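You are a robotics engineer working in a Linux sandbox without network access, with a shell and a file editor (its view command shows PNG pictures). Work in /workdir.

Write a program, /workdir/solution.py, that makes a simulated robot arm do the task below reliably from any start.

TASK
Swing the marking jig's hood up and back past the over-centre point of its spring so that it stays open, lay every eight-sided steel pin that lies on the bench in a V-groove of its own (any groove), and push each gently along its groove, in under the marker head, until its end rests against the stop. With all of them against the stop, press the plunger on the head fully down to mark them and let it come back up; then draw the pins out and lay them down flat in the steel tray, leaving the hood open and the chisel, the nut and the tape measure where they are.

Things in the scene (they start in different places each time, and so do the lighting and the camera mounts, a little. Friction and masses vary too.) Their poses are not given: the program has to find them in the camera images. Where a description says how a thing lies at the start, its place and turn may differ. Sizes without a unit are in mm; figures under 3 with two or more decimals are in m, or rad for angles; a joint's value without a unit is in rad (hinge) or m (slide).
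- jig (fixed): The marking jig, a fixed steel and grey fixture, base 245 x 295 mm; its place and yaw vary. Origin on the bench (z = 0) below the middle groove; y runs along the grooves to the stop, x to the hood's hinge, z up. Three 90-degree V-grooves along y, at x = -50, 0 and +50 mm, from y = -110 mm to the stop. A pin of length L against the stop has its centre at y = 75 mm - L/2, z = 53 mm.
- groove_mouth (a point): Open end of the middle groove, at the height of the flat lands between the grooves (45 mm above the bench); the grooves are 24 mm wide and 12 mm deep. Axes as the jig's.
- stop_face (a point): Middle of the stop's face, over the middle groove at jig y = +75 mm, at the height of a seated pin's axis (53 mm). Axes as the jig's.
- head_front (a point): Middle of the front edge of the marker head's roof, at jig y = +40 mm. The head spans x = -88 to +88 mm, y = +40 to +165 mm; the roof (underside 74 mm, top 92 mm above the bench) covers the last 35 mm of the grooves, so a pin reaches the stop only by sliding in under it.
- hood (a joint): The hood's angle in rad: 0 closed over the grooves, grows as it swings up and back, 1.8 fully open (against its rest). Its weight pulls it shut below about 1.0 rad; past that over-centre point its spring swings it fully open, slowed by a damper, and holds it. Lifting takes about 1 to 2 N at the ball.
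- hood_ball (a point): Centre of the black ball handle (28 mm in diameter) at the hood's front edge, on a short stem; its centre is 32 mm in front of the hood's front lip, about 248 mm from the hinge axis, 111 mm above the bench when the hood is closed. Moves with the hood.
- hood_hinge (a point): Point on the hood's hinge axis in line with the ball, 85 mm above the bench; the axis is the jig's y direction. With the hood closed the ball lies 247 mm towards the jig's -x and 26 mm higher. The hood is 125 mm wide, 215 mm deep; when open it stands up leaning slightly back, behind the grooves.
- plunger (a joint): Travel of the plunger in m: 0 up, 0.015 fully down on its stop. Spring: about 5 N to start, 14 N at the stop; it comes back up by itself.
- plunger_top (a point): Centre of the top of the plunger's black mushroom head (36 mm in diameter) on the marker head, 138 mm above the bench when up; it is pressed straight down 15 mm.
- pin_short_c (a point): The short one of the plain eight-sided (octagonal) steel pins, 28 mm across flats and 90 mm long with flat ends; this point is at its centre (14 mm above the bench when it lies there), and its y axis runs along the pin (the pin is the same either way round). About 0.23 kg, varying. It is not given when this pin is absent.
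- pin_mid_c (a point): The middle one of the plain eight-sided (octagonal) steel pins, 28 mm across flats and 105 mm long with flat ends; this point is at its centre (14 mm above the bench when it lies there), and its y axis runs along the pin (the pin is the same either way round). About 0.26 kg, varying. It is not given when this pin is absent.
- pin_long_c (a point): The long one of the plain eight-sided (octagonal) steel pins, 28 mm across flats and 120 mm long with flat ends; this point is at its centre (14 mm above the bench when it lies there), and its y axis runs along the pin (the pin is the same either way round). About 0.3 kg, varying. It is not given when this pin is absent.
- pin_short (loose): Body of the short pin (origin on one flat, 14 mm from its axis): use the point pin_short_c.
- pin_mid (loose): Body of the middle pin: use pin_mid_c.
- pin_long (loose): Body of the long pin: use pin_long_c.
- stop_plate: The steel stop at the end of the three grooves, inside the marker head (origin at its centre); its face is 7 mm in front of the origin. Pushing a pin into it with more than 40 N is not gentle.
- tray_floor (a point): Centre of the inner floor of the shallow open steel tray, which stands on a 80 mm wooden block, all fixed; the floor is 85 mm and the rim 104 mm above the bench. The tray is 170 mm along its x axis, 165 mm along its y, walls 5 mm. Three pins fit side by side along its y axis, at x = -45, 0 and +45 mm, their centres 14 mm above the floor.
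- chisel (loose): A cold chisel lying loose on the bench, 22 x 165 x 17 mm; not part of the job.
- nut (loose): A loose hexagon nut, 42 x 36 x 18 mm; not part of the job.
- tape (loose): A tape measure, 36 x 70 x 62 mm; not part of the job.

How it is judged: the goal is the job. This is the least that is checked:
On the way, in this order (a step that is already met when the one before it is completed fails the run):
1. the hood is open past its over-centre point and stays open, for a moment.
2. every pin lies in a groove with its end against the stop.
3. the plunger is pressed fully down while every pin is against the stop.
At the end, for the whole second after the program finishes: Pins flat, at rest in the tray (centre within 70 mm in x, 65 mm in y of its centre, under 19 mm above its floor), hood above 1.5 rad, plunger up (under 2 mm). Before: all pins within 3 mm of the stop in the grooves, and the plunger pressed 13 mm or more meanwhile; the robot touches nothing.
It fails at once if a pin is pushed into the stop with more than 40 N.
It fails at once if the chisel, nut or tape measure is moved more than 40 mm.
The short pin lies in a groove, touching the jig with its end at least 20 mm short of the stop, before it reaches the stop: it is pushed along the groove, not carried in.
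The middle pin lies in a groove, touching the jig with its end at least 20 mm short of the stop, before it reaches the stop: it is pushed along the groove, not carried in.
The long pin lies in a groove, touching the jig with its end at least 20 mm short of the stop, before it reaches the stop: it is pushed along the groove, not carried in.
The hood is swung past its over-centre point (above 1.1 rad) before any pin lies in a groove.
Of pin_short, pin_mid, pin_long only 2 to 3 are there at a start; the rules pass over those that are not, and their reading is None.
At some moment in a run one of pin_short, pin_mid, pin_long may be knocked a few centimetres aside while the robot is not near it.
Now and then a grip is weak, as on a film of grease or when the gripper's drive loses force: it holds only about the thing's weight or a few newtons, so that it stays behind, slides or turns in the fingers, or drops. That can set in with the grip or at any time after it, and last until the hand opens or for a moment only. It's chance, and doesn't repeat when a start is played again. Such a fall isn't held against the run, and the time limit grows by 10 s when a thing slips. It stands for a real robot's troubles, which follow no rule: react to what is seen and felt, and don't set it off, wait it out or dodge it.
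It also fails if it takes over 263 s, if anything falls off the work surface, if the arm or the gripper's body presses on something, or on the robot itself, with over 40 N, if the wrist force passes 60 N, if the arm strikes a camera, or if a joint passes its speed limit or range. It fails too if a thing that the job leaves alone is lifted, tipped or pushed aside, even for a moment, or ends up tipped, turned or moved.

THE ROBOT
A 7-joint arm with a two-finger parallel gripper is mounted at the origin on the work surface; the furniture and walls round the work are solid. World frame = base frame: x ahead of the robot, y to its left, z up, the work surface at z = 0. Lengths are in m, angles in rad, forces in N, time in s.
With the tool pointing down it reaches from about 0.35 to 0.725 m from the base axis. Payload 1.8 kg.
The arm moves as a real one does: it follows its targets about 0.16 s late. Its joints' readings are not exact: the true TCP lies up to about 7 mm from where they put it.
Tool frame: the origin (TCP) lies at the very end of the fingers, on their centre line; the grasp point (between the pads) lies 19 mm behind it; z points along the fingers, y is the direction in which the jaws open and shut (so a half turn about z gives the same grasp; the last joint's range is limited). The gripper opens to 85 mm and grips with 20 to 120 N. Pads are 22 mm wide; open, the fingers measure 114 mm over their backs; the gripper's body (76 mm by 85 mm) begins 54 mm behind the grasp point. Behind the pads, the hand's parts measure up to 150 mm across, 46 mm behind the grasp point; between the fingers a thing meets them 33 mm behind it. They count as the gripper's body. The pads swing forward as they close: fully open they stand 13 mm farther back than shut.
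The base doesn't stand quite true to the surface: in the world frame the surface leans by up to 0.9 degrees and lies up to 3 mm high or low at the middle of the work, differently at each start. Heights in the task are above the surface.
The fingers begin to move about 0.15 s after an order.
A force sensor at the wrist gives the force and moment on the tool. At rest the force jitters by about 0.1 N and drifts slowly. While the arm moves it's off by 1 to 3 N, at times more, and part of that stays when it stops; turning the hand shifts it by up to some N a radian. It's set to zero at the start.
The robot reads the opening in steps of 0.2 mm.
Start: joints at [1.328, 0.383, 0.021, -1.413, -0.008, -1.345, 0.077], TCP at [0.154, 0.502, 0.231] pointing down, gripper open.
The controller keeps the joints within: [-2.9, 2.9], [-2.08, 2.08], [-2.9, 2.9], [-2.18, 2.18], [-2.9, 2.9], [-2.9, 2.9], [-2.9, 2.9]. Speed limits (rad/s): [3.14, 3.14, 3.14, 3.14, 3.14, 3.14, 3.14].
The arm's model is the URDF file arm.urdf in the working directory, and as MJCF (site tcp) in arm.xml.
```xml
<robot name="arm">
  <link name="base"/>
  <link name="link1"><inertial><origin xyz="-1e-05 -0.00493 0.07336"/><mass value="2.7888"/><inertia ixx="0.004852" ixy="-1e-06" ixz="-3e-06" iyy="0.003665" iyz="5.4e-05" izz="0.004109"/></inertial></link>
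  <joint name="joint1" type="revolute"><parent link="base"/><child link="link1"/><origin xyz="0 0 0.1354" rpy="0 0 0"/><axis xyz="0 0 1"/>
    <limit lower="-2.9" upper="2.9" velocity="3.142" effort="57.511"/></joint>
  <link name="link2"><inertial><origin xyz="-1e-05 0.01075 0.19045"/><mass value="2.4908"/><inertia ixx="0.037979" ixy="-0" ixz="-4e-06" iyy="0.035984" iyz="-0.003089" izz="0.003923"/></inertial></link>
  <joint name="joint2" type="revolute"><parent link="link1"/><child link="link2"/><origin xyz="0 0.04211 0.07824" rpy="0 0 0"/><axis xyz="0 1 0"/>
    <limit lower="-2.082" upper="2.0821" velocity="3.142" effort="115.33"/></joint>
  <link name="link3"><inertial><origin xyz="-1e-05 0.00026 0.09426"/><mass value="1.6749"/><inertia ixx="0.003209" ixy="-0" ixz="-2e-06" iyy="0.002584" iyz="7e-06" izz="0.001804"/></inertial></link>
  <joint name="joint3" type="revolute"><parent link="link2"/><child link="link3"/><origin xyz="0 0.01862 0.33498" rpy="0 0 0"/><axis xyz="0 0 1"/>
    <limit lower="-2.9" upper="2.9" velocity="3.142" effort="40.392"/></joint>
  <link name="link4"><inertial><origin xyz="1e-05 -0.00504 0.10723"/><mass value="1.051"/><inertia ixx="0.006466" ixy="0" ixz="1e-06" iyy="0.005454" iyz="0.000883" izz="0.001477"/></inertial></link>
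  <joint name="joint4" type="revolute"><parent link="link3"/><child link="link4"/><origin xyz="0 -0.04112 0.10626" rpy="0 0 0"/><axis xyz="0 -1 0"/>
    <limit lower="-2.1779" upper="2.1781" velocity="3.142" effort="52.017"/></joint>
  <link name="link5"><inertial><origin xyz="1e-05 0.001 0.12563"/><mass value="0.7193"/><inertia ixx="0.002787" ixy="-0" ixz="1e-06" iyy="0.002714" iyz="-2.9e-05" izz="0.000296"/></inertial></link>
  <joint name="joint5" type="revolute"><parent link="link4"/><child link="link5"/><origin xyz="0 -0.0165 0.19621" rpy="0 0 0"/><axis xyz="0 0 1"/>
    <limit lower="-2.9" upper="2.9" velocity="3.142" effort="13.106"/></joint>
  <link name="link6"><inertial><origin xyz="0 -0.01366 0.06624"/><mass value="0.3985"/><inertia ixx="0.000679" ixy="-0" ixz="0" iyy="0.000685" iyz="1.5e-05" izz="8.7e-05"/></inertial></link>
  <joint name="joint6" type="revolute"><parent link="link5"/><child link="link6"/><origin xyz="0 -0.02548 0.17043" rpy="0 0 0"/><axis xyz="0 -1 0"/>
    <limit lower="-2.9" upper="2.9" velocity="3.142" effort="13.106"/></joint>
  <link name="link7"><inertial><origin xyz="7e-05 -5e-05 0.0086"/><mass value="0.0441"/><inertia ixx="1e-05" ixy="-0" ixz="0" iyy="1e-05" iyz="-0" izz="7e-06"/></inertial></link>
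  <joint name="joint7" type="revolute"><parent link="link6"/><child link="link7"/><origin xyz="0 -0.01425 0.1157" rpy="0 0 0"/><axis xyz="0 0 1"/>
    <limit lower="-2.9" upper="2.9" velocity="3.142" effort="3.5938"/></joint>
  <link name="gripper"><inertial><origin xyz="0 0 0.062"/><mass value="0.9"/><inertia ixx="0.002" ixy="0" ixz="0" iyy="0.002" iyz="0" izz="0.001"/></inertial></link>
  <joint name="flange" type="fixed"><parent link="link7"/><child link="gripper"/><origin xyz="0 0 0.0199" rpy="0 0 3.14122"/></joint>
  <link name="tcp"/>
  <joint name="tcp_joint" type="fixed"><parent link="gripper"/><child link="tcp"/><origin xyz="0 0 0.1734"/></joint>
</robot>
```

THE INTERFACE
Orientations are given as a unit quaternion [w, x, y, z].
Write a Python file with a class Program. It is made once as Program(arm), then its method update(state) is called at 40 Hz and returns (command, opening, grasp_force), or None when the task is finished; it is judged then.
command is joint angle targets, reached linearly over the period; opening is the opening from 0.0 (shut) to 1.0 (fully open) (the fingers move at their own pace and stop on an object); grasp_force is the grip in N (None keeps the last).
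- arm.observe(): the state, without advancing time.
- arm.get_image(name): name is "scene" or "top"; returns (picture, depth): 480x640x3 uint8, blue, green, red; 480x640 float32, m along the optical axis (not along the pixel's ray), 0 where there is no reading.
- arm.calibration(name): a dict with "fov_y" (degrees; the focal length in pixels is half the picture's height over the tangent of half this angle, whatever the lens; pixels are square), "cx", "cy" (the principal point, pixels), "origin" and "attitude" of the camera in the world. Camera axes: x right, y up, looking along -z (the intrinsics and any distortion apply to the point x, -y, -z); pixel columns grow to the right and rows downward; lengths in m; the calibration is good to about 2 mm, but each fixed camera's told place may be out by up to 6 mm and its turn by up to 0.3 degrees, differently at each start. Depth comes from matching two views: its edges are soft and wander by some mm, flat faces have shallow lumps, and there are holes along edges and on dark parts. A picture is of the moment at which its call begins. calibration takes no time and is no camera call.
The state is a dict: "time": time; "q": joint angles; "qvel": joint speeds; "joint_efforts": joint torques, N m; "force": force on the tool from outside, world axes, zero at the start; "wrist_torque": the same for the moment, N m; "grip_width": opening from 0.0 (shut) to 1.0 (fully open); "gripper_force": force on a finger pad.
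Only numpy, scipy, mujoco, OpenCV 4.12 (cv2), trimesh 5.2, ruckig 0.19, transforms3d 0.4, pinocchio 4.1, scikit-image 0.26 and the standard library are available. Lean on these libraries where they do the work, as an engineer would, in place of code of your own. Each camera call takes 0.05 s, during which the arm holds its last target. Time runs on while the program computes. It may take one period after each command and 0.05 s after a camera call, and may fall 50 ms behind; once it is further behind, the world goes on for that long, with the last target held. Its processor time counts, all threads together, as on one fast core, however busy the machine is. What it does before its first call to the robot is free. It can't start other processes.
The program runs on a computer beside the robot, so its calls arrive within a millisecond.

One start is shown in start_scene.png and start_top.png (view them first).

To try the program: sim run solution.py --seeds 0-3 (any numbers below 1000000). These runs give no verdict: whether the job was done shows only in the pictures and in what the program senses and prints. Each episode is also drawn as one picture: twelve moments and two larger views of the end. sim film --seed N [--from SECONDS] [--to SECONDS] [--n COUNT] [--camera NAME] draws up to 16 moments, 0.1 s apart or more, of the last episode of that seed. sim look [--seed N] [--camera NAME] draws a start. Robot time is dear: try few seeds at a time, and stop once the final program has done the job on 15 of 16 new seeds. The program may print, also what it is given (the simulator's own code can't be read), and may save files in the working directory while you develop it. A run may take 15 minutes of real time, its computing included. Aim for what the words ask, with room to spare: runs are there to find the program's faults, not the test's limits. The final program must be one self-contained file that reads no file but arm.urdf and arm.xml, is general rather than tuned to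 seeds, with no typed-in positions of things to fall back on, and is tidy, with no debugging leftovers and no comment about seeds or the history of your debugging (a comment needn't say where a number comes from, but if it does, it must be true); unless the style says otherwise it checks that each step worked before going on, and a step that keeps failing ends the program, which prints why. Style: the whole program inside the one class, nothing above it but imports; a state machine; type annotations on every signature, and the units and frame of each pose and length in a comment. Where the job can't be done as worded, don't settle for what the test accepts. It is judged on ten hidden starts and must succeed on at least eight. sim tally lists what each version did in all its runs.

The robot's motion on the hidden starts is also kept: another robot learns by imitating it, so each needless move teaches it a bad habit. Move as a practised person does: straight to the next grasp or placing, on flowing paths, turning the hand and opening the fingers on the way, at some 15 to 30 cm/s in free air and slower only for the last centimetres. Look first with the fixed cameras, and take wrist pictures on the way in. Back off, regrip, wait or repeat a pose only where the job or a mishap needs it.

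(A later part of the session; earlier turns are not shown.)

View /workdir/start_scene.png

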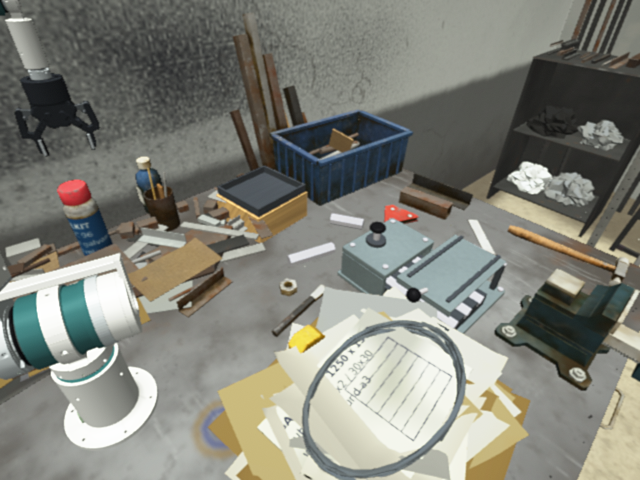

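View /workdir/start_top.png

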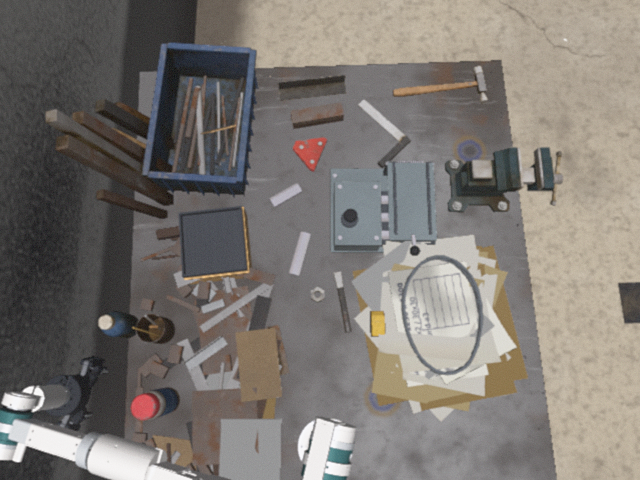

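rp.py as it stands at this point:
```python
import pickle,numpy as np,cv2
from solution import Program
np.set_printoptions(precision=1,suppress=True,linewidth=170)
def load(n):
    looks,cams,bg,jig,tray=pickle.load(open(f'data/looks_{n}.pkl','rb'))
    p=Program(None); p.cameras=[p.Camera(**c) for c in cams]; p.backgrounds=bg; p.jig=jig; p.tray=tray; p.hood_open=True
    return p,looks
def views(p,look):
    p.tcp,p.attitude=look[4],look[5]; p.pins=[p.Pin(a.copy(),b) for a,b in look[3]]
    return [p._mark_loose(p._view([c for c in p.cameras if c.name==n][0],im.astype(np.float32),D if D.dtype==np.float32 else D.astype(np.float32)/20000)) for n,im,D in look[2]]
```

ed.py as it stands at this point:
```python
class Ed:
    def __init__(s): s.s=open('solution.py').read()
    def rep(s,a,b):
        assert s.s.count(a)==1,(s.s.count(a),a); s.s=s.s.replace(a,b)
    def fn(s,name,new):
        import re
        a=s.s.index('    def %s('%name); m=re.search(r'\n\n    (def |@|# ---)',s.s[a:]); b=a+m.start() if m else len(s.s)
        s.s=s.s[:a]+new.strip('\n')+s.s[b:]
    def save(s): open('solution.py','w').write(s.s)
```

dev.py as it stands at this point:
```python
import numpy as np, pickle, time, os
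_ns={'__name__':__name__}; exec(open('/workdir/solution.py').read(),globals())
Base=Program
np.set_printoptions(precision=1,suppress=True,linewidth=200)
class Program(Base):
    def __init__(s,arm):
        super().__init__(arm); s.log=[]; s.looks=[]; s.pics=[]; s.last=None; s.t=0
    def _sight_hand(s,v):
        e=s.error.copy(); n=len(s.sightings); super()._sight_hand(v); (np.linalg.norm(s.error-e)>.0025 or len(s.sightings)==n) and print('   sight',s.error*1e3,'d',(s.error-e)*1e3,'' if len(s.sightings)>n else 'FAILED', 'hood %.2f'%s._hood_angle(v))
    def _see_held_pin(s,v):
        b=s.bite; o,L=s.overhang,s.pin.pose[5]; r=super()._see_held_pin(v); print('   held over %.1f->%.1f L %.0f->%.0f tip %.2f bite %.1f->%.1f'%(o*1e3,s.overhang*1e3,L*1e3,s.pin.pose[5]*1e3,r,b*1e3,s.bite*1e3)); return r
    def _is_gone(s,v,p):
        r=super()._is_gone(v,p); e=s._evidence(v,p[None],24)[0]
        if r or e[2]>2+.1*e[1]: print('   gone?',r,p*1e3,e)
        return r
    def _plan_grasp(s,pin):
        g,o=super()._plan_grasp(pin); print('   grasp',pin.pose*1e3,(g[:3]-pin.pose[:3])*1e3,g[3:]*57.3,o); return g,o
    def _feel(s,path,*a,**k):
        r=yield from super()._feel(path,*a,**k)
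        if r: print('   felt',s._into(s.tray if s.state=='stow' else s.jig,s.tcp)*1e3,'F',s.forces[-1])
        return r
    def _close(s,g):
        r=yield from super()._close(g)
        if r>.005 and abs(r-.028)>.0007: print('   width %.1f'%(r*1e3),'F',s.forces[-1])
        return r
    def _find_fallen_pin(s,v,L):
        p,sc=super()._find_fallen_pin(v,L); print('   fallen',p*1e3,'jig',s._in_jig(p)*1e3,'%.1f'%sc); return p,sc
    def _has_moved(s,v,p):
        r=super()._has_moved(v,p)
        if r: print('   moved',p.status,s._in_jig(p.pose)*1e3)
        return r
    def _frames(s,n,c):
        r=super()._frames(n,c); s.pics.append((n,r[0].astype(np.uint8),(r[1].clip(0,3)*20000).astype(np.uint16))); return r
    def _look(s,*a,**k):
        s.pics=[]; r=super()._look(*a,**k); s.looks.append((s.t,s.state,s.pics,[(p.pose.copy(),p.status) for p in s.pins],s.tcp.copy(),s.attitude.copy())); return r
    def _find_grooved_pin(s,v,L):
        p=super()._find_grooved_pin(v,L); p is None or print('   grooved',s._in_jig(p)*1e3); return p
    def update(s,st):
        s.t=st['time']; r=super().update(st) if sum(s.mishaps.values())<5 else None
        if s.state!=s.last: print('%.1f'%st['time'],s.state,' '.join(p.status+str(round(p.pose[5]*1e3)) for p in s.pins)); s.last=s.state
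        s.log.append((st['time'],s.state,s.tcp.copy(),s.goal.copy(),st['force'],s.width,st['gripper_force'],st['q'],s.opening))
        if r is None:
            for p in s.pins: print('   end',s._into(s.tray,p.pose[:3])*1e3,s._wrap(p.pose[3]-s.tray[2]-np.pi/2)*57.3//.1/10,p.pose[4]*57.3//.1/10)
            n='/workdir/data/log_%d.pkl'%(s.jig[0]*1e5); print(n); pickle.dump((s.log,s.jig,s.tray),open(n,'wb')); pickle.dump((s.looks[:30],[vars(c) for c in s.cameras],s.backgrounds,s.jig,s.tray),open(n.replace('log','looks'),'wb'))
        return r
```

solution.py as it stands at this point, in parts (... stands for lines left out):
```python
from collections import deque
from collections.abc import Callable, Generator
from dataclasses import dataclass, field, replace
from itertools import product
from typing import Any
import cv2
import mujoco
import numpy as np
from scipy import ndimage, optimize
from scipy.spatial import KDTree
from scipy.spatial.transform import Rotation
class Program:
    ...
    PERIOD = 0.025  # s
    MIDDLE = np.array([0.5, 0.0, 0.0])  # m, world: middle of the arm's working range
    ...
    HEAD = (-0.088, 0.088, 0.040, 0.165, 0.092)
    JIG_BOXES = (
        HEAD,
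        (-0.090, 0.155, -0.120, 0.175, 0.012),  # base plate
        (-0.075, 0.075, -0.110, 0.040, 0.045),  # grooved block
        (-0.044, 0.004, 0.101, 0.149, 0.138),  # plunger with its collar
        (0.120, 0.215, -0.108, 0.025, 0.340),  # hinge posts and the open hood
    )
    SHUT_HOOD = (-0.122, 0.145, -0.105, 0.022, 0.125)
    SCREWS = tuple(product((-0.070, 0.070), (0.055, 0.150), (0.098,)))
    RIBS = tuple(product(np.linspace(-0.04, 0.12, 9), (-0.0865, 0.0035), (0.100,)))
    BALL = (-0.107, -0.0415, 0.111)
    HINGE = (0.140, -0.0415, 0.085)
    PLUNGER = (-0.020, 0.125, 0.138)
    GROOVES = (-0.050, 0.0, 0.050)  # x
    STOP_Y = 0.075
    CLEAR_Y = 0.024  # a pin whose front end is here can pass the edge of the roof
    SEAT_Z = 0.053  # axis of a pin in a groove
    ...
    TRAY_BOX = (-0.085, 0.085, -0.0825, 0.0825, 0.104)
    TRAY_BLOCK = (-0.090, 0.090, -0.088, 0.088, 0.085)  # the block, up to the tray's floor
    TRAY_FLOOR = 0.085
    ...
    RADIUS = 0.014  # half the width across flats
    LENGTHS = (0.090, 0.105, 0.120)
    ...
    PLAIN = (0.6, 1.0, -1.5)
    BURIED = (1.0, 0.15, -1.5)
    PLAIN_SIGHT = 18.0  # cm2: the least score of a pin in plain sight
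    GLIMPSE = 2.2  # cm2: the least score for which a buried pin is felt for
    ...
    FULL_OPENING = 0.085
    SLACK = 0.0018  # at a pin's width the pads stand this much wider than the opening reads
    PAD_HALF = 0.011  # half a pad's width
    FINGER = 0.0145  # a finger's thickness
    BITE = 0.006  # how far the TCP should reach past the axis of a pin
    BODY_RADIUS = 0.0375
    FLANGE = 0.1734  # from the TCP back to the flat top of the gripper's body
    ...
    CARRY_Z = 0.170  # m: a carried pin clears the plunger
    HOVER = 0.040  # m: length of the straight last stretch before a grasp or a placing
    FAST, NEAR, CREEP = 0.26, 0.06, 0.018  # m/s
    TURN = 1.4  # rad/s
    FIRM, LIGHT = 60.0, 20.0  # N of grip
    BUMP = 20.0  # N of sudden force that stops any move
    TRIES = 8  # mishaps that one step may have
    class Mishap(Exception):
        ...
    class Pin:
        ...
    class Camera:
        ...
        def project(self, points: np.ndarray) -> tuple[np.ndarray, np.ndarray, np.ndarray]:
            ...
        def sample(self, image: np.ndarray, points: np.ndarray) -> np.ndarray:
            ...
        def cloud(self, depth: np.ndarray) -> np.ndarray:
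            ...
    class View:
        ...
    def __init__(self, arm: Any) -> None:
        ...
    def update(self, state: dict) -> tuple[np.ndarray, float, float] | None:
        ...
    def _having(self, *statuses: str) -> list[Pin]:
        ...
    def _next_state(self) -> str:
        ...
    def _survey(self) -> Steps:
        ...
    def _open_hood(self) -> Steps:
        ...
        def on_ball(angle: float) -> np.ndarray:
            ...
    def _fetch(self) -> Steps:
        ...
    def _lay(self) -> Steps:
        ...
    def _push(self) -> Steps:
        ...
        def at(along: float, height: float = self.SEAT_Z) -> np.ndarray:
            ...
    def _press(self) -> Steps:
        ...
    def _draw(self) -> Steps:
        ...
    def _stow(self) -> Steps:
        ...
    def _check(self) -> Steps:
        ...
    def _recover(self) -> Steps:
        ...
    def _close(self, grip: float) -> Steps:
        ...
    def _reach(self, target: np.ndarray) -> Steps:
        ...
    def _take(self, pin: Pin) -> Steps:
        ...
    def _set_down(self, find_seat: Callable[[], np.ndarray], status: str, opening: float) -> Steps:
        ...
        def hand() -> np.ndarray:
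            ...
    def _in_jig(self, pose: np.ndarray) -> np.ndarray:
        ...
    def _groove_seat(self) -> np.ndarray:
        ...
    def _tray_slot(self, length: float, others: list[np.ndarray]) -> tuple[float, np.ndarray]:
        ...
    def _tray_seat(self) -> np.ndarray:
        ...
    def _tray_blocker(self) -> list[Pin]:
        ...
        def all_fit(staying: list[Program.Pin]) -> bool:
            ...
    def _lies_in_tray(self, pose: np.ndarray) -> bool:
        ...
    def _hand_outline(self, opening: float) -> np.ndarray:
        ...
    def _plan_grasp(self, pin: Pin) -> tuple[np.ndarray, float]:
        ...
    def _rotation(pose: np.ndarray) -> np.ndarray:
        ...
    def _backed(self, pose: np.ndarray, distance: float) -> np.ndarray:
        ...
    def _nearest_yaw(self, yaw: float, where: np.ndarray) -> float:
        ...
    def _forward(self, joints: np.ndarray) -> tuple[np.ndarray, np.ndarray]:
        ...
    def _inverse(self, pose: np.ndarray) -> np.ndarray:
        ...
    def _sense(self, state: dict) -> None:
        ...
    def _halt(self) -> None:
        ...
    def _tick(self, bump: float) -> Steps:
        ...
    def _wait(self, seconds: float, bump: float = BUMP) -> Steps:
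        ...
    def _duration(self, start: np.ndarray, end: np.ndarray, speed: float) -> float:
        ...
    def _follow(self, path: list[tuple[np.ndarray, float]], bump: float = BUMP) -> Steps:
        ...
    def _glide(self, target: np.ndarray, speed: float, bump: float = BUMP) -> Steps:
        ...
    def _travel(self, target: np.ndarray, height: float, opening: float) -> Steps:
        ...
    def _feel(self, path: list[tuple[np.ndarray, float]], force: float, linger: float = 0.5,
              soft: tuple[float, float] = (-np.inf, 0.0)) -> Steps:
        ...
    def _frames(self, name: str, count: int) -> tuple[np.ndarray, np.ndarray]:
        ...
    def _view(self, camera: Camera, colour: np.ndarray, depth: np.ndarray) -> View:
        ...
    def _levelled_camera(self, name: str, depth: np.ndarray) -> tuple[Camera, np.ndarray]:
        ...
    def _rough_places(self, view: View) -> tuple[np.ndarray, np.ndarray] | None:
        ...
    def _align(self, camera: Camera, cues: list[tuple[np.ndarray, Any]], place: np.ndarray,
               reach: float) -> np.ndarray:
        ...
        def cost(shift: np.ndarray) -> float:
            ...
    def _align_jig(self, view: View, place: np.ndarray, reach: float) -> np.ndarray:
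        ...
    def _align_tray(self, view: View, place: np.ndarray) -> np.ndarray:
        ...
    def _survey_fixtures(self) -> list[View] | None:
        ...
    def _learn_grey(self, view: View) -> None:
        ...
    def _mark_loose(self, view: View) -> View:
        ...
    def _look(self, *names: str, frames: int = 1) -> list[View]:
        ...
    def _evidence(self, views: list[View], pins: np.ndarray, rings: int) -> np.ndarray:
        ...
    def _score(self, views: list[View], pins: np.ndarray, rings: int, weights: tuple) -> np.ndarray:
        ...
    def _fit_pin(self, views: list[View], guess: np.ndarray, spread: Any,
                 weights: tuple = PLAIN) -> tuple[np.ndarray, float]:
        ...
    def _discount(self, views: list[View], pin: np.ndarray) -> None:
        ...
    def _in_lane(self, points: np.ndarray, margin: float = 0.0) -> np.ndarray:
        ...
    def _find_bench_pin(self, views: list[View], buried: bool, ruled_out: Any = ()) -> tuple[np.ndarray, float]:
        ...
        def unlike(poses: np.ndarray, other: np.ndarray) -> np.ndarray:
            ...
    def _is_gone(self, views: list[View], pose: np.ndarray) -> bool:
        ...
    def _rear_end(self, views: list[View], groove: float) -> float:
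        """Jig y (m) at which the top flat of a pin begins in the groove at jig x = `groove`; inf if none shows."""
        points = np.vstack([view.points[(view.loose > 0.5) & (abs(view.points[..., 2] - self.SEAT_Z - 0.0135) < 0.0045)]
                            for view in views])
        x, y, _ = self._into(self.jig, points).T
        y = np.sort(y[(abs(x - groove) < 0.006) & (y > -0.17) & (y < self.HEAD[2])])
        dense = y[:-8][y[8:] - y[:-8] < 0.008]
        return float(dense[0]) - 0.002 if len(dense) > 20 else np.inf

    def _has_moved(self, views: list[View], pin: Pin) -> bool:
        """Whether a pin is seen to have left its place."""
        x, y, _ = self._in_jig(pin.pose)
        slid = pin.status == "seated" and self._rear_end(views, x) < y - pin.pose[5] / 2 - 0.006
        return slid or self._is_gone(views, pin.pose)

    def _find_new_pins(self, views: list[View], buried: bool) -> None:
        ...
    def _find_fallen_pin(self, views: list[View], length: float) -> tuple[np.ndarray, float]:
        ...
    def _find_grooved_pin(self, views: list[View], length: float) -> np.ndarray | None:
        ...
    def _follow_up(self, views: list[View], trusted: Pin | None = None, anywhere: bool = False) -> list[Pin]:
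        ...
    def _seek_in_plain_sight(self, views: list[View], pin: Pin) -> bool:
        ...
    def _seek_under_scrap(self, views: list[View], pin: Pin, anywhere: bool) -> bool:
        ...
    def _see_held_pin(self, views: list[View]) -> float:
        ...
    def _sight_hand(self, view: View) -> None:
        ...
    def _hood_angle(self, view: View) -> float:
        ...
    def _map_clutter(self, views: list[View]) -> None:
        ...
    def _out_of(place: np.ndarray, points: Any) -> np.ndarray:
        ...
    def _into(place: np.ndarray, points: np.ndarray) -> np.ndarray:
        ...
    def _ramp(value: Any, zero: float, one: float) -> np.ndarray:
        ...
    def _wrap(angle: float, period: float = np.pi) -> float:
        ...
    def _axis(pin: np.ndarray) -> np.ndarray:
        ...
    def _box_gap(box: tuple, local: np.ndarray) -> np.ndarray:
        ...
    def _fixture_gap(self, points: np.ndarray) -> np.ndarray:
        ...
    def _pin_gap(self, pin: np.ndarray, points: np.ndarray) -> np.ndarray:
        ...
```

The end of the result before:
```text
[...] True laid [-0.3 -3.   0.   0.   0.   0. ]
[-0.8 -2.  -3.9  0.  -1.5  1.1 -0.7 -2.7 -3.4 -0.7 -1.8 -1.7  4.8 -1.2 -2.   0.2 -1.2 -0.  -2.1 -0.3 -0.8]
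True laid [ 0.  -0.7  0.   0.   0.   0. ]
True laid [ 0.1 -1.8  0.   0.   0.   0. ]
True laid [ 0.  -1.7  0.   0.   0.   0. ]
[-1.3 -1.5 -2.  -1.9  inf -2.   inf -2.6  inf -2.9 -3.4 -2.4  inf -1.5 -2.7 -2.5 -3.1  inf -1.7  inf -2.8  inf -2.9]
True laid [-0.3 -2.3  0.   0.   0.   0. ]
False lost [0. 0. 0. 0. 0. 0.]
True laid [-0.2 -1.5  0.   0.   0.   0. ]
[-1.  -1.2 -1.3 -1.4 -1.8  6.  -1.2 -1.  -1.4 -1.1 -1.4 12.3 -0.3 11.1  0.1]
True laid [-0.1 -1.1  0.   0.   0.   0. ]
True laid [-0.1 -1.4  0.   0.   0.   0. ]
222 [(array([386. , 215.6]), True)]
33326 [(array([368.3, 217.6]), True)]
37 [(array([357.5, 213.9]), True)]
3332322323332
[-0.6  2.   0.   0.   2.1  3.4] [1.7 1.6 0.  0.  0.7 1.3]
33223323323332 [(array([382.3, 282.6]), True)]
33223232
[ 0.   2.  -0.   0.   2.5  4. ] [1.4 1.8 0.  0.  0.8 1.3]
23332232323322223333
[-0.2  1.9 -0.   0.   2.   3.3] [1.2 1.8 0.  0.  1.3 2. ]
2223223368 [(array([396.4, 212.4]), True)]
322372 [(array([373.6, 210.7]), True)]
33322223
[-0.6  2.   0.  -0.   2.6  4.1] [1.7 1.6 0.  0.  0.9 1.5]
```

```bash
cd /workdir; python - <<'E'
from rp import *
for n in (58200,59121):
    p,looks=load(n)
    l=[l for l in looks if l[1]=='press'][0]; V=views(p,l); v=V[0]; P=p._into(p.jig,v.points)
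    for q in p.pins:
        g=p._in_jig(q.pose)[0]; m=(abs(P[...,0]-g)<.008)&(P[...,1]<.035)&(P[...,1]>.075-q.pose[5])&(P[...,2]>.055)&(P[...,2]<.08)
        print(n,round(g,2),m.sum(),np.percentile(P[m][:,2],[10,50,90])*1e3,v.loose[m].mean(),np.sort(P[m&(P[...,2]>.062)&(abs(P[...,0]-g)<.006)][:,1])[:20]*1e3)
    m=(abs(P[...,0]+.05)<.012)&(P[...,1]<-.055)&(P[...,1]>-.17)&(P[...,2]<.08); print('paper',np.percentile(P[m][:,2],[50,90,99,100])*1e3)
E
```

```text
58200 -0.05 165 [62.7 66.7 68.5] 0.993927 [-42.7 -42.6 -42.5 -42.1 -42.  -41.8 -41.5 -41.4 -41.2 -39.6 -39.4 -39.1 -38.5 -37.8 -37.3 -36.2 -36.1 -35.2 -33.9 -32.8]
58200 0.05 91 [64.  66.9 68.6] 0.98643583 [-28.5 -27.7 -27.4 -26.5 -26.3 -25.2 -23.2 -22.6 -22.3 -21.3 -19.5 -18.8 -18.  -17.1 -16.5 -14.5 -13.9 -13.8 -12.4  -9.3]
58200 -0.0 85 [63.2 66.8 68.7] 0.9973499 [-14.3 -14.3 -13.9 -12.9 -12.4 -11.7 -11.7 -10.9 -10.3 -10.1  -9.3  -8.6  -7.3  -6.5  -5.3  -5.   -4.3  -4.1  -2.6  -1.9]
paper [49.8 54.5 57.  59. ]
59121 -0.05 168 [63.5 66.3 68.2] 0.99356514 [-44.6 -44.1 -43.9 -43.3 -43.2 -42.4 -42.4 -41.9 -41.6 -41.4 -41.2 -40.  -39.4 -39.3 -39.1 -38.  -37.2 -37.  -36.8 -36.4]
59121 0.05 73 [63.3 66.9 68.4] 0.98350525 [-13.9 -13.7 -12.9 -12.9 -12.1 -10.9 -10.5  -9.7  -9.2  -7.1  -5.8  -5.7  -5.2  -3.1  -1.9  -1.8  -1.7   0.5   2.2   3.3]
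59121 -0.0 120 [61.4 65.7 68.1] 0.99699706 [-29.5 -29.1 -28.8 -28.3 -28.2 -27.5 -26.9 -24.4 -24.3 -23.6 -22.8 -22.6 -20.9 -19.8 -18.5 -18.3 -18.2 -17.8 -16.7 -13.9]
paper [50.2 55.3 58.1 58.6]
```

```bash
cd /workdir; python - <<'E'
from ed import Ed
e=Ed()
e.rep("self.SEAT_Z - 0.0135) < 0.0045)","self.SEAT_Z - 0.0135) < 0.0055)")
e.rep("(abs(x - groove) < 0.006) & (y > -0.17)","(abs(x - groove) < 0.008) & (y > -0.17)")
e.rep('''        dense = y[:-8][y[8:] - y[:-8] < 0.008]
        return float(dense[0]) - 0.002 if len(dense) > 20 else np.inf''','''        dense = y[:-6][y[6:] - y[:-6] < 0.008]  # stray points do not count
        return float(dense[0]) if len(dense) > 15 else np.inf''')
e.rep("pin.pose[5] / 2 - 0.006","pin.pose[5] / 2 - 0.0055")
e.save()
s=open('dev.py').read()
s+='''
Dev=Program
class Program(Dev):
    """opens the fingers on some carries, to exercise recovery"""
    def __init__(s,arm):
        super().__init__(arm); s.rng=None; s.at=None; s.until=0; s.drops=0; s.prev=None
    def update(s,st):
        r=super().update(st)
        if s.rng is None: s.rng=np.random.default_rng(int(s.jig[0]*1e6))
        if s.state!=s.prev:
            s.at=None
            if s.state in('lay','stow') and s.prev in('fetch','draw') and s.drops<(2 if s.state=='lay' else 4) and s.rng.random()<.7: s.at=st['time']+s.rng.uniform(.5,2.8)
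            s.prev=s.state
        if s.at and st['time']>s.at: s.at=None; s.until=st['time']+.25; s.drops+=1; print('   DROP at jig',s._into(s.jig,s.tcp)*1e3)
        if r and st['time']<s.until: r=(r[0],.38,r[2])
        return r
'''
open('drop.py','w').write(s.replace("values())<5","values())<9"))
E
python - <<'E'
from rp import *
for n in (58200,55455,59121,55916):
    p,looks=load(n); o=[]
    for l in looks:
        V=views(p,l)
        o+=[round((p._rear_end(V,p._in_jig(q.pose)[0])-.075+q.pose[5])*1e3,1) for q in p._having('seated')]
        for g in p.GROOVES:
            if all(abs(p._in_jig(q.pose)[0]-g)>.01 for q in p._having('seated','laid','held','lost')) and p._rear_end(V,g)<1: print('spurious',l[0],l[1],g,p._rear_end(V,g))
    print(np.array(o))
E
rm data/looks*; time sim run drop.py --seeds 8,9,10,12
```

```text
[ 0.7  0.7 -0.6  0.4 -3.3  0.4 -3.7 -0.2 -4.5  1.3 -2.6 -1.  -1.1 -1.6 -0.6 -3.5 -0.9  1.5 -2.5  0.2 -3.  -2.2 -3.3 -1.2 -2.5 -1.6 -1.7 -3.3]
[ 0.4  0.  -1.9  1.3  0.5  2.4  1.3 -0.7 -1.8  1.3  0.2  0.3  2.2  0.8 -0.   2.2  0.8  2.  -0.1  1.7  1.2]
[ 0.6 -0.5 -0.   0.  -1.1 -0.  -0.5 -0.6 -3.4 -0.9 -1.4 -0.4 -0.3  0.5 -0.7 -0.5 -1.1 -0.9 -0.7 -1.  -0.9  0.3 -1.5]
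[ 0.6  0.4  0.2 -0.5  0.2 -0.5  0.8  1.  -0.3 -1.2  0.6  0.3  1.  -0.2  0.6]
seed 8: ran (81.02 s, 0.74 s of it while the program computed)
  peaks (forces smoothed over 0.04 s; joint_speed as a share of its limit): {'wrist_N': 26.41, 'joint_speed': 0.37}
  printed:
       sight [-2.   0.2 -5. ] d [-2.   0.2 -5. ]  hood 0.08
    0.0 survey loose120 loose107 loose91
    0.8 open hood loose120 loose107 loose91
       sight [ 1.5  1.3 -2. ] d [3.5 1.1 3. ]  hood 0.08
       grasp [546.2  87.   14.   83.    0.  119.9] [ 0.  0. -6.] [4.8 0.  0. ] 0.06
    8.6 fetch loose120 loose107 loose91
       sight [-0.6  0.7 -4.6] d [-2.1 -0.6 -2.6]  hood 1.83
    12.4 lay held120 loose107 loose91
       held over -0.5->0.0 L 120->119 tip 0.02 bite 5.6->3.8
       DROP at jig [-49.6 -36.1  78.5]
       felt [-48.7 -36.7  54.3] F [1.7 6.9 7.1]
    15.6 push laid119 loose107 loose91
       felt [-51.5 -56.2  54.7] F [ 6.3  1.6 -0.2]
       grasp [ 434.6   81.5   14.  1297.3    0.    90.6] [ 0.  0. -6.] [-105.7    0.     0. ] 0.06
    18.9 fetch seated120 loose107 loose91
    22.9 lay seated120 loose107 held91
       DROP at jig [-41.3 135.  169.7]
    24.6 s, lay: the pin slipped out
    24.6 recover seated120 loose107 lost91
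       fallen [ 590.4 -103.9  105.1 1599.6    6.    90.6] jig [ 28.2  58.1 105.1] 54.3
       grasp [ 590.4 -103.9  106.  1599.6    0.    90.6] [ 0.  0. -6.] [-88.4   0.    0. ] 0.06
    25.7 fetch seated120 loose107 loose91
    28.2 lay seated120 loose107 held91
       held over -0.3->-0.6 L 91->90 tip 0.02 bite 5.5->4.4
       felt [ 50.8 -21.7  48. ] F [1.8 6.1 5.1]
    30.5 push seated120 loose107 laid90
       felt [ 47.5 -26.5  55.4] F [5.6 0.3 0.4]
       grasp [689.5 125.8  14.  639.9   0.  107.3] [ 0.  0. -6.] [36.7  0.   0. ] 0.06
    34.0 fetch seated120 loose107 seated90
    38.1 lay seated120 held107 seated90
       held over 0.0->3.1 L 107->105 tip 0.00 bite 5.5->4.1
       felt [  0.5 -31.4  48. ] F [0.5 0.1 3.1]
    41.6 push seated120 laid105 seated90
       felt [ -2.6 -41.3  55.3] F [ 4.7 -5.4  1. ]
    45.1 press seated120 seated105 seated90
       felt [-20.  122.8 123.6] F [-5.4  0.7 23.7]
    48.2 draw seated120 seated105 seated90
    51.2 stow held120 seated105 seated90
       held over 0.2->2.0 L 120->120 tip 0.07 bite 4.9->5.9
       DROP at jig [-33.  432.4 163.7]
    54.2 s, stow: the pin slipped out
    54.2 recover lost120 seated105 seated90
       fallen [ 496.8  287.2   97.9 1520.4  -26.1  120. ] jig [-31.3 455.8  97.9] 51.9
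    55.4 draw stowed120 seated105 seated90
    60.0 stow stowed120 held105 seated90
       DROP at jig [ 38.6 277.8 170. ]
    62.3 s, stow: the pin slipped out
    62.3 recover stowed120 lost105 seated90
       fallen [ 582.8   79.4   13.9 1467.2   -7.2  105. ] jig [ 36.4 241.3  13.9] 46.0
       grasp [ 582.8   79.4   14.  1467.2    0.   105. ] [ 0.  0. -6.] [84.1  0.   0. ] 0.06
    63.3 fetch stowed120 loose105 seated90
    66.9 stow stowed120 held105 seated90
       held over 0.1->3.4 L 105->105 tip 0.01 bite 5.5->5.8
       felt [-46.1   3.3  92.9] F [ 0.2 -0.4  3.4]
    70.2 draw stowed120 stowed105 seated90
    74.6 stow stowed120 stowed105 held90
       held over 11.8->14.0 L 90->90 tip 0.01 bite 5.4->6.4
       felt [-0.2 13.8 92.1] F [ 0.2 -0.7  3.5]
    78.8 check stowed120 stowed105 stowed90
    Done: 3 pins are marked and lie in the tray.
    79.5 done stowed120 stowed105 stowed90
       end [48.3 16.2 98. ] -1.3 -0.7
       end [-41.6   3.7  97.5] -1.4 0.3
       end [ 3.8  5.4 98.9] 0.0 0.7
    /workdir/data/log_56737.pkl
seed 9: ran (74.31 s, 2.61 s of it while the program computed)
  peaks (forces smoothed over 0.04 s; joint_speed as a share of its limit): {'wrist_N': 6.88, 'joint_speed': 0.46}
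  printed:
       sight [-2.   4.4 -3. ] d [-2.   4.4 -3. ]  hood 0.08
    0.0 survey loose105 loose120 loose92
    0.6 open hood loose105 loose120 loose92
       sight [ 0.9  6.2 -2.1] d [3.  1.8 1. ]  hood 0.08
       grasp [ 541.2   37.3   14.  2953.5    0.    92.1] [-0.2 -0.8 -4.5] [-10.8 -10.1   1.9] 0.06
    8.6 fetch loose105 loose120 loose92
    12.3 lay loose105 loose120 held92
       DROP at jig [-11.4 212.7 153.3]
    13.6 s, lay: the pin slipped out
    13.6 recover loose105 loose120 lost92
       fallen [559.8  47.   14.2 668.9 -11.6  92.1] jig [ 11.8 240.2  14.2] 44.0
       grasp [559.8  47.   14.  668.9   0.   92.1] [ 0.  0. -6.] [38.3  0.   0. ] 0.06
    14.3 fetch loose105 loose120 loose92
    18.4 lay loose105 loose120 held92
       DROP at jig [-39.1  25.  165.4]
       held over 0.0->4.5 L 92->91 tip 0.00 bite 5.4->0.9
    20.5 s, lay: the pin slipped out
    20.5 recover loose105 loose120 lost91
       fallen [ 429.9 -147.3   34.2 2853.   -93.4   91.3] jig [-134.5   57.8   34.2] 6.8
       fallen [ 483.2 -282.5   45.3 1696.7   94.7   91.3] jig [-93.1 -81.5  45.3] 6.8
       fallen [ 476.2 -267.3   45.8 1912.7 -208.3   91.3] jig [-98.7 -65.7  45.8] 7.6
    29.3 s, recover: a pin is nowhere to be seen
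       fallen [ 483.8 -285.4   47.8 1710.9  -26.3   91.3] jig [-92.7 -84.4  47.8] 6.3
       fallen [ 483.8 -289.9   45.8 1702.1   36.1   91.3] jig [-93.1 -88.9  45.8] 6.4
       gone? True [476.3 124.9  14.  756.7   0.  119.7] [14.5  3.5 40.8]
       moved loose [-64.7 325.   14. ]
       fallen [ 438.4 -227.4   45.3 2394.  -102.8  119.7] jig [-133.   -22.7   45.3] 6.6
       fallen [ 483.8 -287.4   49.5 1730.7   71.4   91.3] jig [-92.9 -86.4  49.5] 6.1
    38.0 s, recover: a pin is nowhere to be seen
       gone? True [439.2 157.4  14.  771.9   0.   91. ] [10.4  4.9 26.3]
       moved loose [-98.8 360.6  14. ]
       fallen [414.4 158.1  14.5 788.4 -45.6  91. ] jig [-123.4  363.4   14.5] 37.1
       fallen [ 475.9 -259.6   44.3 1905.6 -272.4   91.3] jig [-98.4 -58.   44.3] 7.6
       fallen [ 471.4 -243.2   40.1 1956.2 -348.9   91.3] jig [-101.4  -41.3   40.1] 6.8
       grasp [ 598.1   95.1   14.  2677.5    0.   104.7] [ 0.  0. -6.] [153.4   0.    0. ] 0.06
    43.1 fetch loose105 loose91 loose95
    47.5 lay held105 loose91 loose95
       gone? True [ 525.3 -215.5  151.7 1695.3   -3.7  104.7] [17.7  9.6  5.2]
       held over -0.3->-1.6 L 105->104 tip 0.02 bite 5.5->-0.5
       felt [-51.1 -26.5  56.6] F [-1.6  0.8  3.5]
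    51.0 push laid104 loose91 loose95
       felt [-51.  -41.1  54.4] F [ 2.5 -4.4 -0.4]
       grasp [414.4 158.1  14.  788.4   0.   91. ] [ 0.  0. -6.] [45.2  0.   0. ] 0.06
    54.3 fetch seated105 loose91 loose95
    58.6 lay seated105 held91 loose95
       held over -0.1->16.5 L 91->116 tip 0.02 bite 5.5->3.6
       gone? True [432.4 178.3  14.  713.7   0.   95.3] [ 0.   2.  14.3]
       moved loose [-103.7  382.    14. ]
       fallen [ 622.5 -193.4  133.9  280.2 -829.2   95.3] jig [ 53.5  -4.8 133.9] 3.5
       held over 16.5->15.8 L 116->117 tip 0.01 bite 3.6->3.2
       felt [ 49.4 -52.1  48.8] F [-0.5  0.6  3.5]
    63.4 recover seated105 laid117 lost95
       fallen [ 455.2 -249.7   45.7 2319.3  -24.5   95.3] jig [-118.1  -46.3   45.7] 6.3
       fallen [ 452.2 -290.4   45.   854.9  144.5   95.3] jig [-124.7  -86.6   45. ] 6.1
       fallen [ 449.6 -224.8   47.8 2186.8  -52.6   95.3] jig [-121.5  -21.    47.8] 6.3
    72.5 s, recover: a pin is nowhere to be seen
    Giving up: 'recover' keeps failing (a pin is nowhere to be seen).
       end [ -81.8 -498.    53. ] -2.6 0.0
       end [  15.6 -559.2   53. ] -2.6 0.0
       end [-119.3 -136.4   14. ] -56.7 0.0
    /workdir/data/log_56887.pkl
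seed 10: ran (72.03 s, 1.91 s of it while the program computed)
  peaks (forces smoothed over 0.04 s; joint_speed as a share of its limit): {'wrist_N': 27.95, 'joint_speed': 0.47}
  printed:
       sight [-1.9  5.1 -3.3] d [-1.9  5.1 -3.3]  hood 0.07
    0.0 survey loose120 loose91
    0.6 open hood loose120 loose91
       sight [ 2.1  4.5 -5.6] d [ 4.  -0.6 -2.2]  hood 0.08
       grasp [ 581.1  125.9   14.  1838.8   -0.    90.8] [ 0.  0. -6.] [-74.6  -0.   -0. ] 0.06
    8.6 fetch loose120 loose91
    12.6 lay loose120 held91
       DROP at jig [ 16.9 218.8 169.9]
    14.1 s, lay: the pin slipped out
    14.1 recover loose120 lost91
       gone? True [ 680.1  121.5   14.  1405.1    0.   119.9] [53.5 31.5 10.5]
       moved loose [138.  297.7  14. ]
       fallen [ 608.1  142.9   13.1 1899.8  -18.6  119.9] jig [ 68.6 326.3  13.1] 47.8
       fallen [ 688.   134.2   14.3 1408.4    3.6   90.8] jig [147.2 309.6  14.3] 26.4
       grasp [ 608.1  142.9   14.  1899.8    0.   119.9] [ 0.  0. -6.] [-71.2   0.    0. ] 0.06
    14.8 fetch loose120 loose91
       gone? True [ 608.1  142.9   14.  1899.8    0.   119.9] [ 3.3  0.6 30.5]
       moved loose [ 68.6 326.3  14. ]
       fallen [ 651.8  111.7   13.2 1809.4  -11.1  119.9] jig [108.9 290.7  13.2] 27.4
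       grasp [ 651.8  111.7   14.  1809.4    0.   119.9] [ 0.  0. -6.] [-76.3   0.    0. ] 0.06
       sight [ 1.8  4.4 -6.2] d [ 1.1 -2.2 -1. ]  hood 1.83
       felt [109.2 290.   22.9] F [ 0.3  0.5 10.5]
    19.4 s, fetch: the fingers came down on something
    19.4 recover lost120 loose91
       fallen [ 644.6  143.3   13.2 1735.9  -11.4  119.9] jig [104.9 322.9  13.2] 31.2
       grasp [ 688.   134.2   14.  1408.4    0.    90.8] [ 3.9 23.7 -6. ] [-99.3   0.    0. ] 0.038
    21.0 fetch loose120 loose91
       gone? True [ 644.6  143.3   14.  1735.9    0.   119.9] [24.3 18.9  7.4]
       moved loose [104.9 322.9  14. ]
       fallen [ 651.6  114.2   12.8 1812.    -8.   119.9] jig [108.9 293.3  12.8] 25.2
    23.9 lay loose120 held91
       DROP at jig [141.4 312.5 151.4]
    25.2 s, lay: the pin slipped out
    25.2 recover loose120 lost91
       gone? True [ 651.6  114.2   14.  1812.     0.   119.9] [48.6 34.  17.9]
       moved loose [108.9 293.3  14. ]
       fallen [ 648.6  115.9   13.2 1711.8  -15.4  119.9] jig [106.1 295.3  13.2] 49.2
       fallen [660.1   9.   14.   66.2  38.8  90.8] jig [106.8 187.7  14. ] 26.6
       grasp [660.1   9.   14.   66.2   0.   90.8] [12.  -0.3 -3. ] [  3.8 -20.   -1.3] 0.038
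    25.9 fetch loose120 loose91
       gone? True [ 648.6  115.9   14.  1711.8    0.   119.9] [21.8 13.5  6.8]
       moved loose [106.1 295.3  14. ]
       fallen [ 642.8  145.3   12.2 1733.9    0.5  119.9] jig [103.4 325.2  12.2] 21.0
       width 28.8 F [0.2 0.8 3.7]
    29.6 lay loose120 held91
       held over -12.5->-7.7 L 91->118 tip 0.03 bite 2.2->2.0
       gone? True [ 642.8  145.3   14.  1733.9    0.   119.9] [23.6 15.1  7.6]
       moved loose [103.4 325.2  14. ]
       fallen [ 646.9  117.5   12.9 1661.3  -16.7  119.9] jig [104.6 297.1  12.9] 21.8
       held over -7.7->-7.0 L 118->120 tip 0.02 bite 2.0->1.5
       gone? True [ 646.9  117.5   14.  1661.3    0.   119.9] [24.2 16.9  7.3]
       moved loose [104.6 297.1  14. ]
       fallen [ 644.6  142.3   12.9 1694.7  -13.5  119.9] jig [104.8 321.9  12.9] 24.7
       held over -7.0->-6.3 L 120->119 tip 0.02 bite 1.5->2.4
       gone? True [ 644.6  142.3   14.  1694.7    0.   119.9] [24.2 16.9  7.6]
       moved loose [104.8 321.9  14. ]
       fallen [ 647.9  116.3   12.9 1721.1  -11.4  119.9] jig [105.5 295.7  12.9] 22.5
       held over -6.3->-5.8 L 119->117 tip 0.01 bite 2.4->2.4
       gone? True [ 647.9  116.3   14.  1721.1    0.   119.9] [24.1 15.9  7.1]
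       moved loose [105.5 295.7  14. ]
       fallen [ 647.5  115.6   12.5 1707.3    4.7  119.9] jig [105.  295.1  12.5] 23.8
       held over -5.8->-8.7 L 117->120 tip 0.02 bite 2.4->1.2
       gone? True [ 647.5  115.6   14.  1707.3    0.   119.9] [23.5 15.3  6.7]
       moved loose [105.  295.1  14. ]
       fallen [ 648.   114.9   12.9 1745.8   -3.2  119.9] jig [105.4 294.3  12.9] 23.1
       held over -8.7->-8.3 L 120->120 tip 0.01 bite 1.2->2.2
       gone? True [ 648.   114.9   14.  1745.8    0.   119.9] [23.6 16.2  7.6]
       moved loose [105.4 294.3  14. ]
       fallen [ 647.2  117.    12.9 1684.7  -15.5  119.9] jig [104.8 296.5  12.9] 22.7
       held over -8.3->-7.9 L 120->120 tip 0.02 bite 2.2->2.5
       gone? True [ 647.2  117.    14.  1684.7    0.   119.9] [23.7 15.9  6.6]
       moved loose [104.8 296.5  14. ]
       fallen [ 647.3  115.3   12.9 1698.6   -5.1  119.9] jig [104.7 294.8  12.9] 22.4
       held over -7.9->-7.7 L 120->120 tip 0.04 bite 2.5->3.0
       gone? True [ 647.3  115.3   14.  1698.6    0.   119.9] [23.  15.7  6.5]
       moved loose [104.7 294.8  14. ]
       fallen [ 644.5  145.1   12.6 1645.    -6.2  119.9] jig [104.9 324.7  12.6] 22.8
       held over -7.7->-8.6 L 120->120 tip 0.02 bite 3.0->1.8
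       gone? True [ 644.5  145.1   14.  1645.     0.   119.9] [23.  16.2  7.5]
       moved loose [104.9 324.7  14. ]
       fallen [ 643.1  143.7   12.8 1727.1  -12.2  119.9] jig [103.4 323.5  12.8] 21.9
       held over -8.6->-6.3 L 120->118 tip 0.00 bite 1.8->1.2
       gone? True [ 643.1  143.7   14.  1727.1    0.   119.9] [24.7 17.8  7.3]
       moved loose [103.4 323.5  14. ]
       fallen [ 643.4  144.1   13.1 1697.8  -14.7  119.9] jig [103.8 323.8  13.1] 23.3
       held over -6.3->-7.7 L 118->119 tip 0.00 bite 1.2->2.2
       gone? True [ 643.4  144.1   14.  1697.8    0.   119.9] [24.7 17.6  7.3]
       moved loose [103.8 323.8  14. ]
       fallen [ 645.2  142.7   12.8 1688.3   -9.6  119.9] jig [105.4 322.3  12.8] 25.3
       held over -7.7->-5.6 L 119->119 tip 0.00 bite 2.2->1.5
       gone? True [ 645.2  142.7   14.  1688.3    0.   119.9] [24.1 16.1  7.2]
       moved loose [105.4 322.3  14. ]
       fallen [ 648.3  116.5   12.8 1716.5   -7.6  119.9] jig [105.9 295.9  12.8] 22.2
       held over -5.6->-6.5 L 119->118 tip 0.01 bite 1.5->2.5
       gone? True [ 648.3  116.5   14.  1716.5    0.   119.9] [23.9 16.5  6.9]
       moved loose [105.9 295.9  14. ]
       fallen [ 644.4  142.8   13.2 1631.8  -21.   119.9] jig [104.7 322.5  13.2] 21.3
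       held over -6.5->-8.6 L 118->120 tip 0.01 bite 2.5->2.0
       gone? True [ 644.4  142.8   14.  1631.8    0.   119.9] [24.1 16.9  6.8]
       moved loose [104.7 322.5  14. ]
       fallen [ 644.9  141.8   12.5 1693.9   -2.7  119.9] jig [105.  321.4  12.5] 22.9
       held over -8.6->-7.3 L 120->118 tip 0.02 bite 2.0->2.4
       gone? True [ 644.9  141.8   14.  1693.9    0.   119.9] [24.3 16.5  7. ]
       moved loose [105.  321.4  14. ]
       fallen [ 644.8  142.5   12.9 1676.5  -14.5  119.9] jig [105.  322.1  12.9] 22.5
       held over -7.3->-7.1 L 118->120 tip 0.02 bite 2.4->2.7
       gone? True [ 644.8  142.5   14.  1676.5    0.   119.9] [24.4 18.2  7.3]
       moved loose [105.  322.1  14. ]
       fallen [ 644.6  142.1   12.5 1693.    -9.   119.9] jig [104.8 321.8  12.5] 23.6
       held over -7.1->-7.5 L 120->120 tip 0.01 bite 2.7->1.5
       gone? True [ 644.6  142.1   14.  1693.     0.   119.9] [24.7 17.3  6.8]
       moved loose [104.8 321.8  14. ]
       fallen [ 647.6  117.3   13.7 1709.9  -28.8  119.9] jig [105.3 296.8  13.7] 23.3
       held over -7.5->-5.8 L 120->119 tip 0.01 bite 1.5->2.5
       gone? True [ 647.6  117.3   14.  1709.9    0.   119.9] [23.6 15.1  7.1]
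       moved loose [105.3 296.8  14. ]
       fallen [ 648.7  111.5   13.  1726.1   13.1  119.9] jig [105.8 290.9  13. ] 22.6
       held over -5.8->-6.1 L 119->120 tip 0.02 bite 2.5->3.1
       gone? True [ 648.7  111.5   14.  1726.1    0.   119.9] [23.5 16.5  6.9]
       moved loose [105.8 290.9  14. ]
       fallen [ 647.6  118.    12.9 1665.6  -12.1  119.9] jig [105.3 297.5  12.9] 23.5
       held over -6.1->-6.2 L 120->118 tip 0.03 bite 3.1->1.7
       gone? True [ 647.6  118.    14.  1665.6    0.   119.9] [23.7 15.5  6.5]
       moved loose [105.3 297.5  14. ]
       fallen [ 646.2  116.8   13.2 1667.3  -21.6  119.9] jig [103.9 296.4  13.2] 22.3
       held over -6.2->-6.8 L 118->119 tip 0.01 bite 1.7->1.9
       gone? False [ 646.2  116.8   14.  1667.3    0.   119.9] [24.3 16.7  6. ]
       felt [-50.6 -42.7  53.1] F [ 2.2 -0.1  3.5]
    35.2 push loose120 laid119
       gone? True [ 646.2  116.8   14.  1667.3    0.   119.9] [50.5 36.1 15.6]
       moved loose [103.9 296.4  14. ]
       fallen [ 644.9  140.5   12.7 1694.1   -9.6  119.9] jig [104.9 320.2  12.7] 45.9
       felt [-51.1 -57.3  54.4] F [ 4.7 -5.3 -0.1]
       grasp [ 644.9  140.5   14.  1694.1    0.   119.9] [ 0.  0. -6.] [-82.9   0.    0. ] 0.06
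    38.5 fetch loose120 seated120
       gone? True [ 644.9  140.5   14.  1694.1    0.   119.9] [24.4 16.8  7.1]
       moved loose [104.9 320.2  14. ]
       fallen [ 643.1  143.4   12.7 1726.9  -10.7  119.9] jig [103.4 323.2  12.7] 24.0
       grasp [ 643.1  143.4   14.  1726.9    0.   119.9] [ 0.  0. -6.] [-81.1   0.    0. ] 0.06
       gone? True [ 643.1  143.4   14.  1726.9    0.   119.9] [24.4 17.1  7.5]
       moved loose [103.4 323.2  14. ]
       fallen [ 644.   142.8   12.4 1720.7   -6.7  119.9] jig [104.3 322.5  12.4] 22.9
       grasp [ 644.   142.8   14.  1720.7    0.   119.9] [ 0.  0. -6.] [-81.4   0.    0. ] 0.06
       gone? True [ 644.   142.8   14.  1720.7    0.   119.9] [24.4 17.8  7.7]
       moved loose [104.3 322.5  14. ]
       fallen [ 648.9  112.2   14.1 1752.2  -30.4  119.9] jig [106.1 291.6  14.1] 24.4
       grasp [ 648.9  112.2   14.  1752.2    0.   119.9] [ 0.  0. -6.] [-79.6   0.    0. ] 0.06
       gone? False [ 648.9  112.2   14.  1752.2    0.   119.9] [24.  16.5  5.9]
    44.2 lay held120 seated120
       gone? True [  628.9  -208.3   151.5 -1466.8     1.2   119.9] [18.  12.5  9.2]
       held over -0.3->-18.1 L 120->92 tip 0.01 bite 5.4->4.1
       felt [ 49.7 -40.7  50.1] F [ 2.3 -0.4  4. ]
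    47.6 push laid92 seated120
       felt [ 48.5 -28.3  54.7] F [ 5.3 -4.6  0.8]
    50.8 press seated90 seated120
       felt [-19.1 126.  123.8] F [-4.8  3.3 25.4]
    53.9 draw seated90 seated120
    57.0 stow seated90 held120
       held over 1.5->2.4 L 120->120 tip 0.03 bite 5.4->6.4
       felt [30.4  2.1 92.4] F [ 2.1 -0.2  3. ]
    61.4 draw seated90 stowed120
    66.0 stow held90 stowed120
       DROP at jig [ -2.8 389.1 170.9]
       gone? True [  518.6   260.5   174.  -1538.8     3.2    90. ] [8.9 4.4 5. ]
       held over -12.1->-13.2 L 90->90 tip 0.03 bite 5.5->-0.5
    68.8 s, stow: the pin slipped out
    68.8 recover lost90 stowed120
       fallen [ 518.2  289.7  100.4 1579.7   37.2   90. ] jig [ -6.  481.4 100.4] 53.8
    69.9 check stowed90 stowed120
    Done: 2 pins are marked and lie in the tray.
    70.6 done stowed90 stowed120
       end [-20.3 -19.9 100. ] 1.5 0.2
       end [28.1 -4.4 97.7] 0.9 0.6
    /workdir/data/log_57281.pkl
seed 12: ran (75.62 s, 0.79 s of it while the program computed)
  peaks (forces smoothed over 0.04 s; joint_speed as a share of its limit): {'wrist_N': 24.89, 'joint_speed': 0.6}
  printed:
       sight [-3.2  5.2 -6.2] d [-3.2  5.2 -6.2]  hood 0.08
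    0.0 survey loose104 loose92
    0.6 open hood loose104 loose92
       grasp [445.4  67.2  14.  153.7   0.  104.3] [ 0.  0. -6.] [8.8 0.  0. ] 0.06
    8.4 fetch loose104 loose92
    12.3 lay held104 loose92
       held over -0.4->0.8 L 104->103 tip 0.02 bite 5.5->6.5
       felt [-49.6 -28.5  48. ] F [-0.3  0.4  5.4]
    15.5 push laid103 loose92
       gone? True [ 572.4  117.1   14.  1261.1    0.    91.7] [ 0.   0.3 47. ]
       moved loose [-16.  277.9  14. ]
       fallen [ 644.3  123.2   14.3 1251.7  -10.1   91.7] jig [ 54.9 291.3  14.3] 58.3
       felt [-51.3 -41.3  54.5] F [ 0.8 -5.2 -0.6]
       grasp [ 644.3  123.2   14.  1251.7    0.    91.7] [ 0.  0. -6.] [71.7  0.   0. ] 0.06
    18.9 fetch seated105 loose92
    22.9 lay seated105 held92
       DROP at jig [ 53.9 254.1 159.4]
    24.3 s, lay: the pin slipped out
    24.3 recover seated105 lost92
       moved seated [-50.   22.5  53. ]
       grooved [-50.   14.3  53. ]
       fallen [ 650.3  156.4   14.  1354.5   -5.8   91.7] jig [ 57.6 324.9  14. ] 64.8
    24.9 push laid105 loose92
       felt [-51.5 -41.4  54.2] F [-0.2 -5.2 -1.2]
       grasp [ 650.3  156.4   14.  1354.5    0.    91.7] [ 0.  0. -6.] [77.6  0.   0. ] 0.06
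    28.9 fetch seated105 loose92
    33.0 lay seated105 held92
       DROP at jig [ 55.4 129.5 171.3]
    35.0 s, lay: the pin slipped out
    35.0 recover seated105 lost92
       grooved [ 50.  -65.6  53. ]
    36.1 push seated105 laid92
       moved seated [-50.   22.5  53. ]
       grooved [-50.   14.2  53. ]
       felt [ 48.7 -26.3  54.6] F [ 0.7 -5.2 -0.5]
       felt [-51.6 -41.4  54.3] F [-0.3 -5.8 -1.4]
    45.0 press seated105 seated90
       felt [-19.3 122.8 123.3] F [-5.6  0.8 24.4]
    48.1 draw seated105 seated90
       moved seated [-50.   22.5  53. ]
       gone? True [ 500.4 -259.5   53.  1470.7    0.   105. ] [5.8 3.2 4.3]
       fallen [ 511.4 -173.3   54.  1568.2   31.7  105. ] jig [-47.7 -17.1  54. ] 24.7
       grasp [ 511.4 -173.3   54.  1568.2   31.7  105. ] [ 0.   0.2 -6. ] [89.9  1.8 -0. ] 0.06
    49.0 fetch loose105 seated90
    51.7 stow held105 seated90
    51.9 s, stow: the hand struck something
    51.9 recover lost105 seated90
    51.9 s, recover: the hand struck something
       grooved [-50.   16.9  53. ]
    53.6 draw laid105 seated90
    56.6 stow held105 seated90
       DROP at jig [-66.3  88.1 170.1]
    58.2 s, stow: the pin slipped out
    58.2 recover lost105 seated90
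       fallen [ 504.   126.7   13.6 1541.3  -12.2  105. ] jig [-85.1 280.7  13.6] 66.5
       grasp [ 504.   126.7   14.  1541.3    0.   105. ] [ 0.  0. -6.] [88.3  0.   0. ] 0.06
    58.8 fetch loose105 seated90
    61.7 stow held105 seated90
       held over 0.1->2.8 L 105->105 tip 0.00 bite 5.5->6.0
       felt [28.9  3.7 93.2] F [-0.6 -0.2  4.1]
       DROP at jig [-122.   447.3   93.2]
    64.8 draw stowed105 seated90
    69.3 stow stowed105 held90
       held over 12.1->10.6 L 90->90 tip 0.12 bite 5.4->6.4
       felt [-30.3  10.9  93.7] F [-1.   0.7  0.7]
    73.3 check stowed105 stowed90
    Done: 2 pins are marked and lie in the tray.
    74.1 done stowed105 stowed90
       end [31.4  8.4 99.4] 0.1 -2.0
       end [-26.6   3.4  97.2] 2.0 -0.6
    /workdir/data/log_56054.pkl
seed 8 drawn, picture: /workdir/pics/film_99_8.png
seed 9 drawn, picture: /workdir/pics/film_99_9.png
seed 10 drawn, picture: /workdir/pics/film_99_10.png
seed 12 drawn, picture: /workdir/pics/film_99_12.png
4 run

real	8m31.969s
user	0m0.067s
sys	0m0.017s
```

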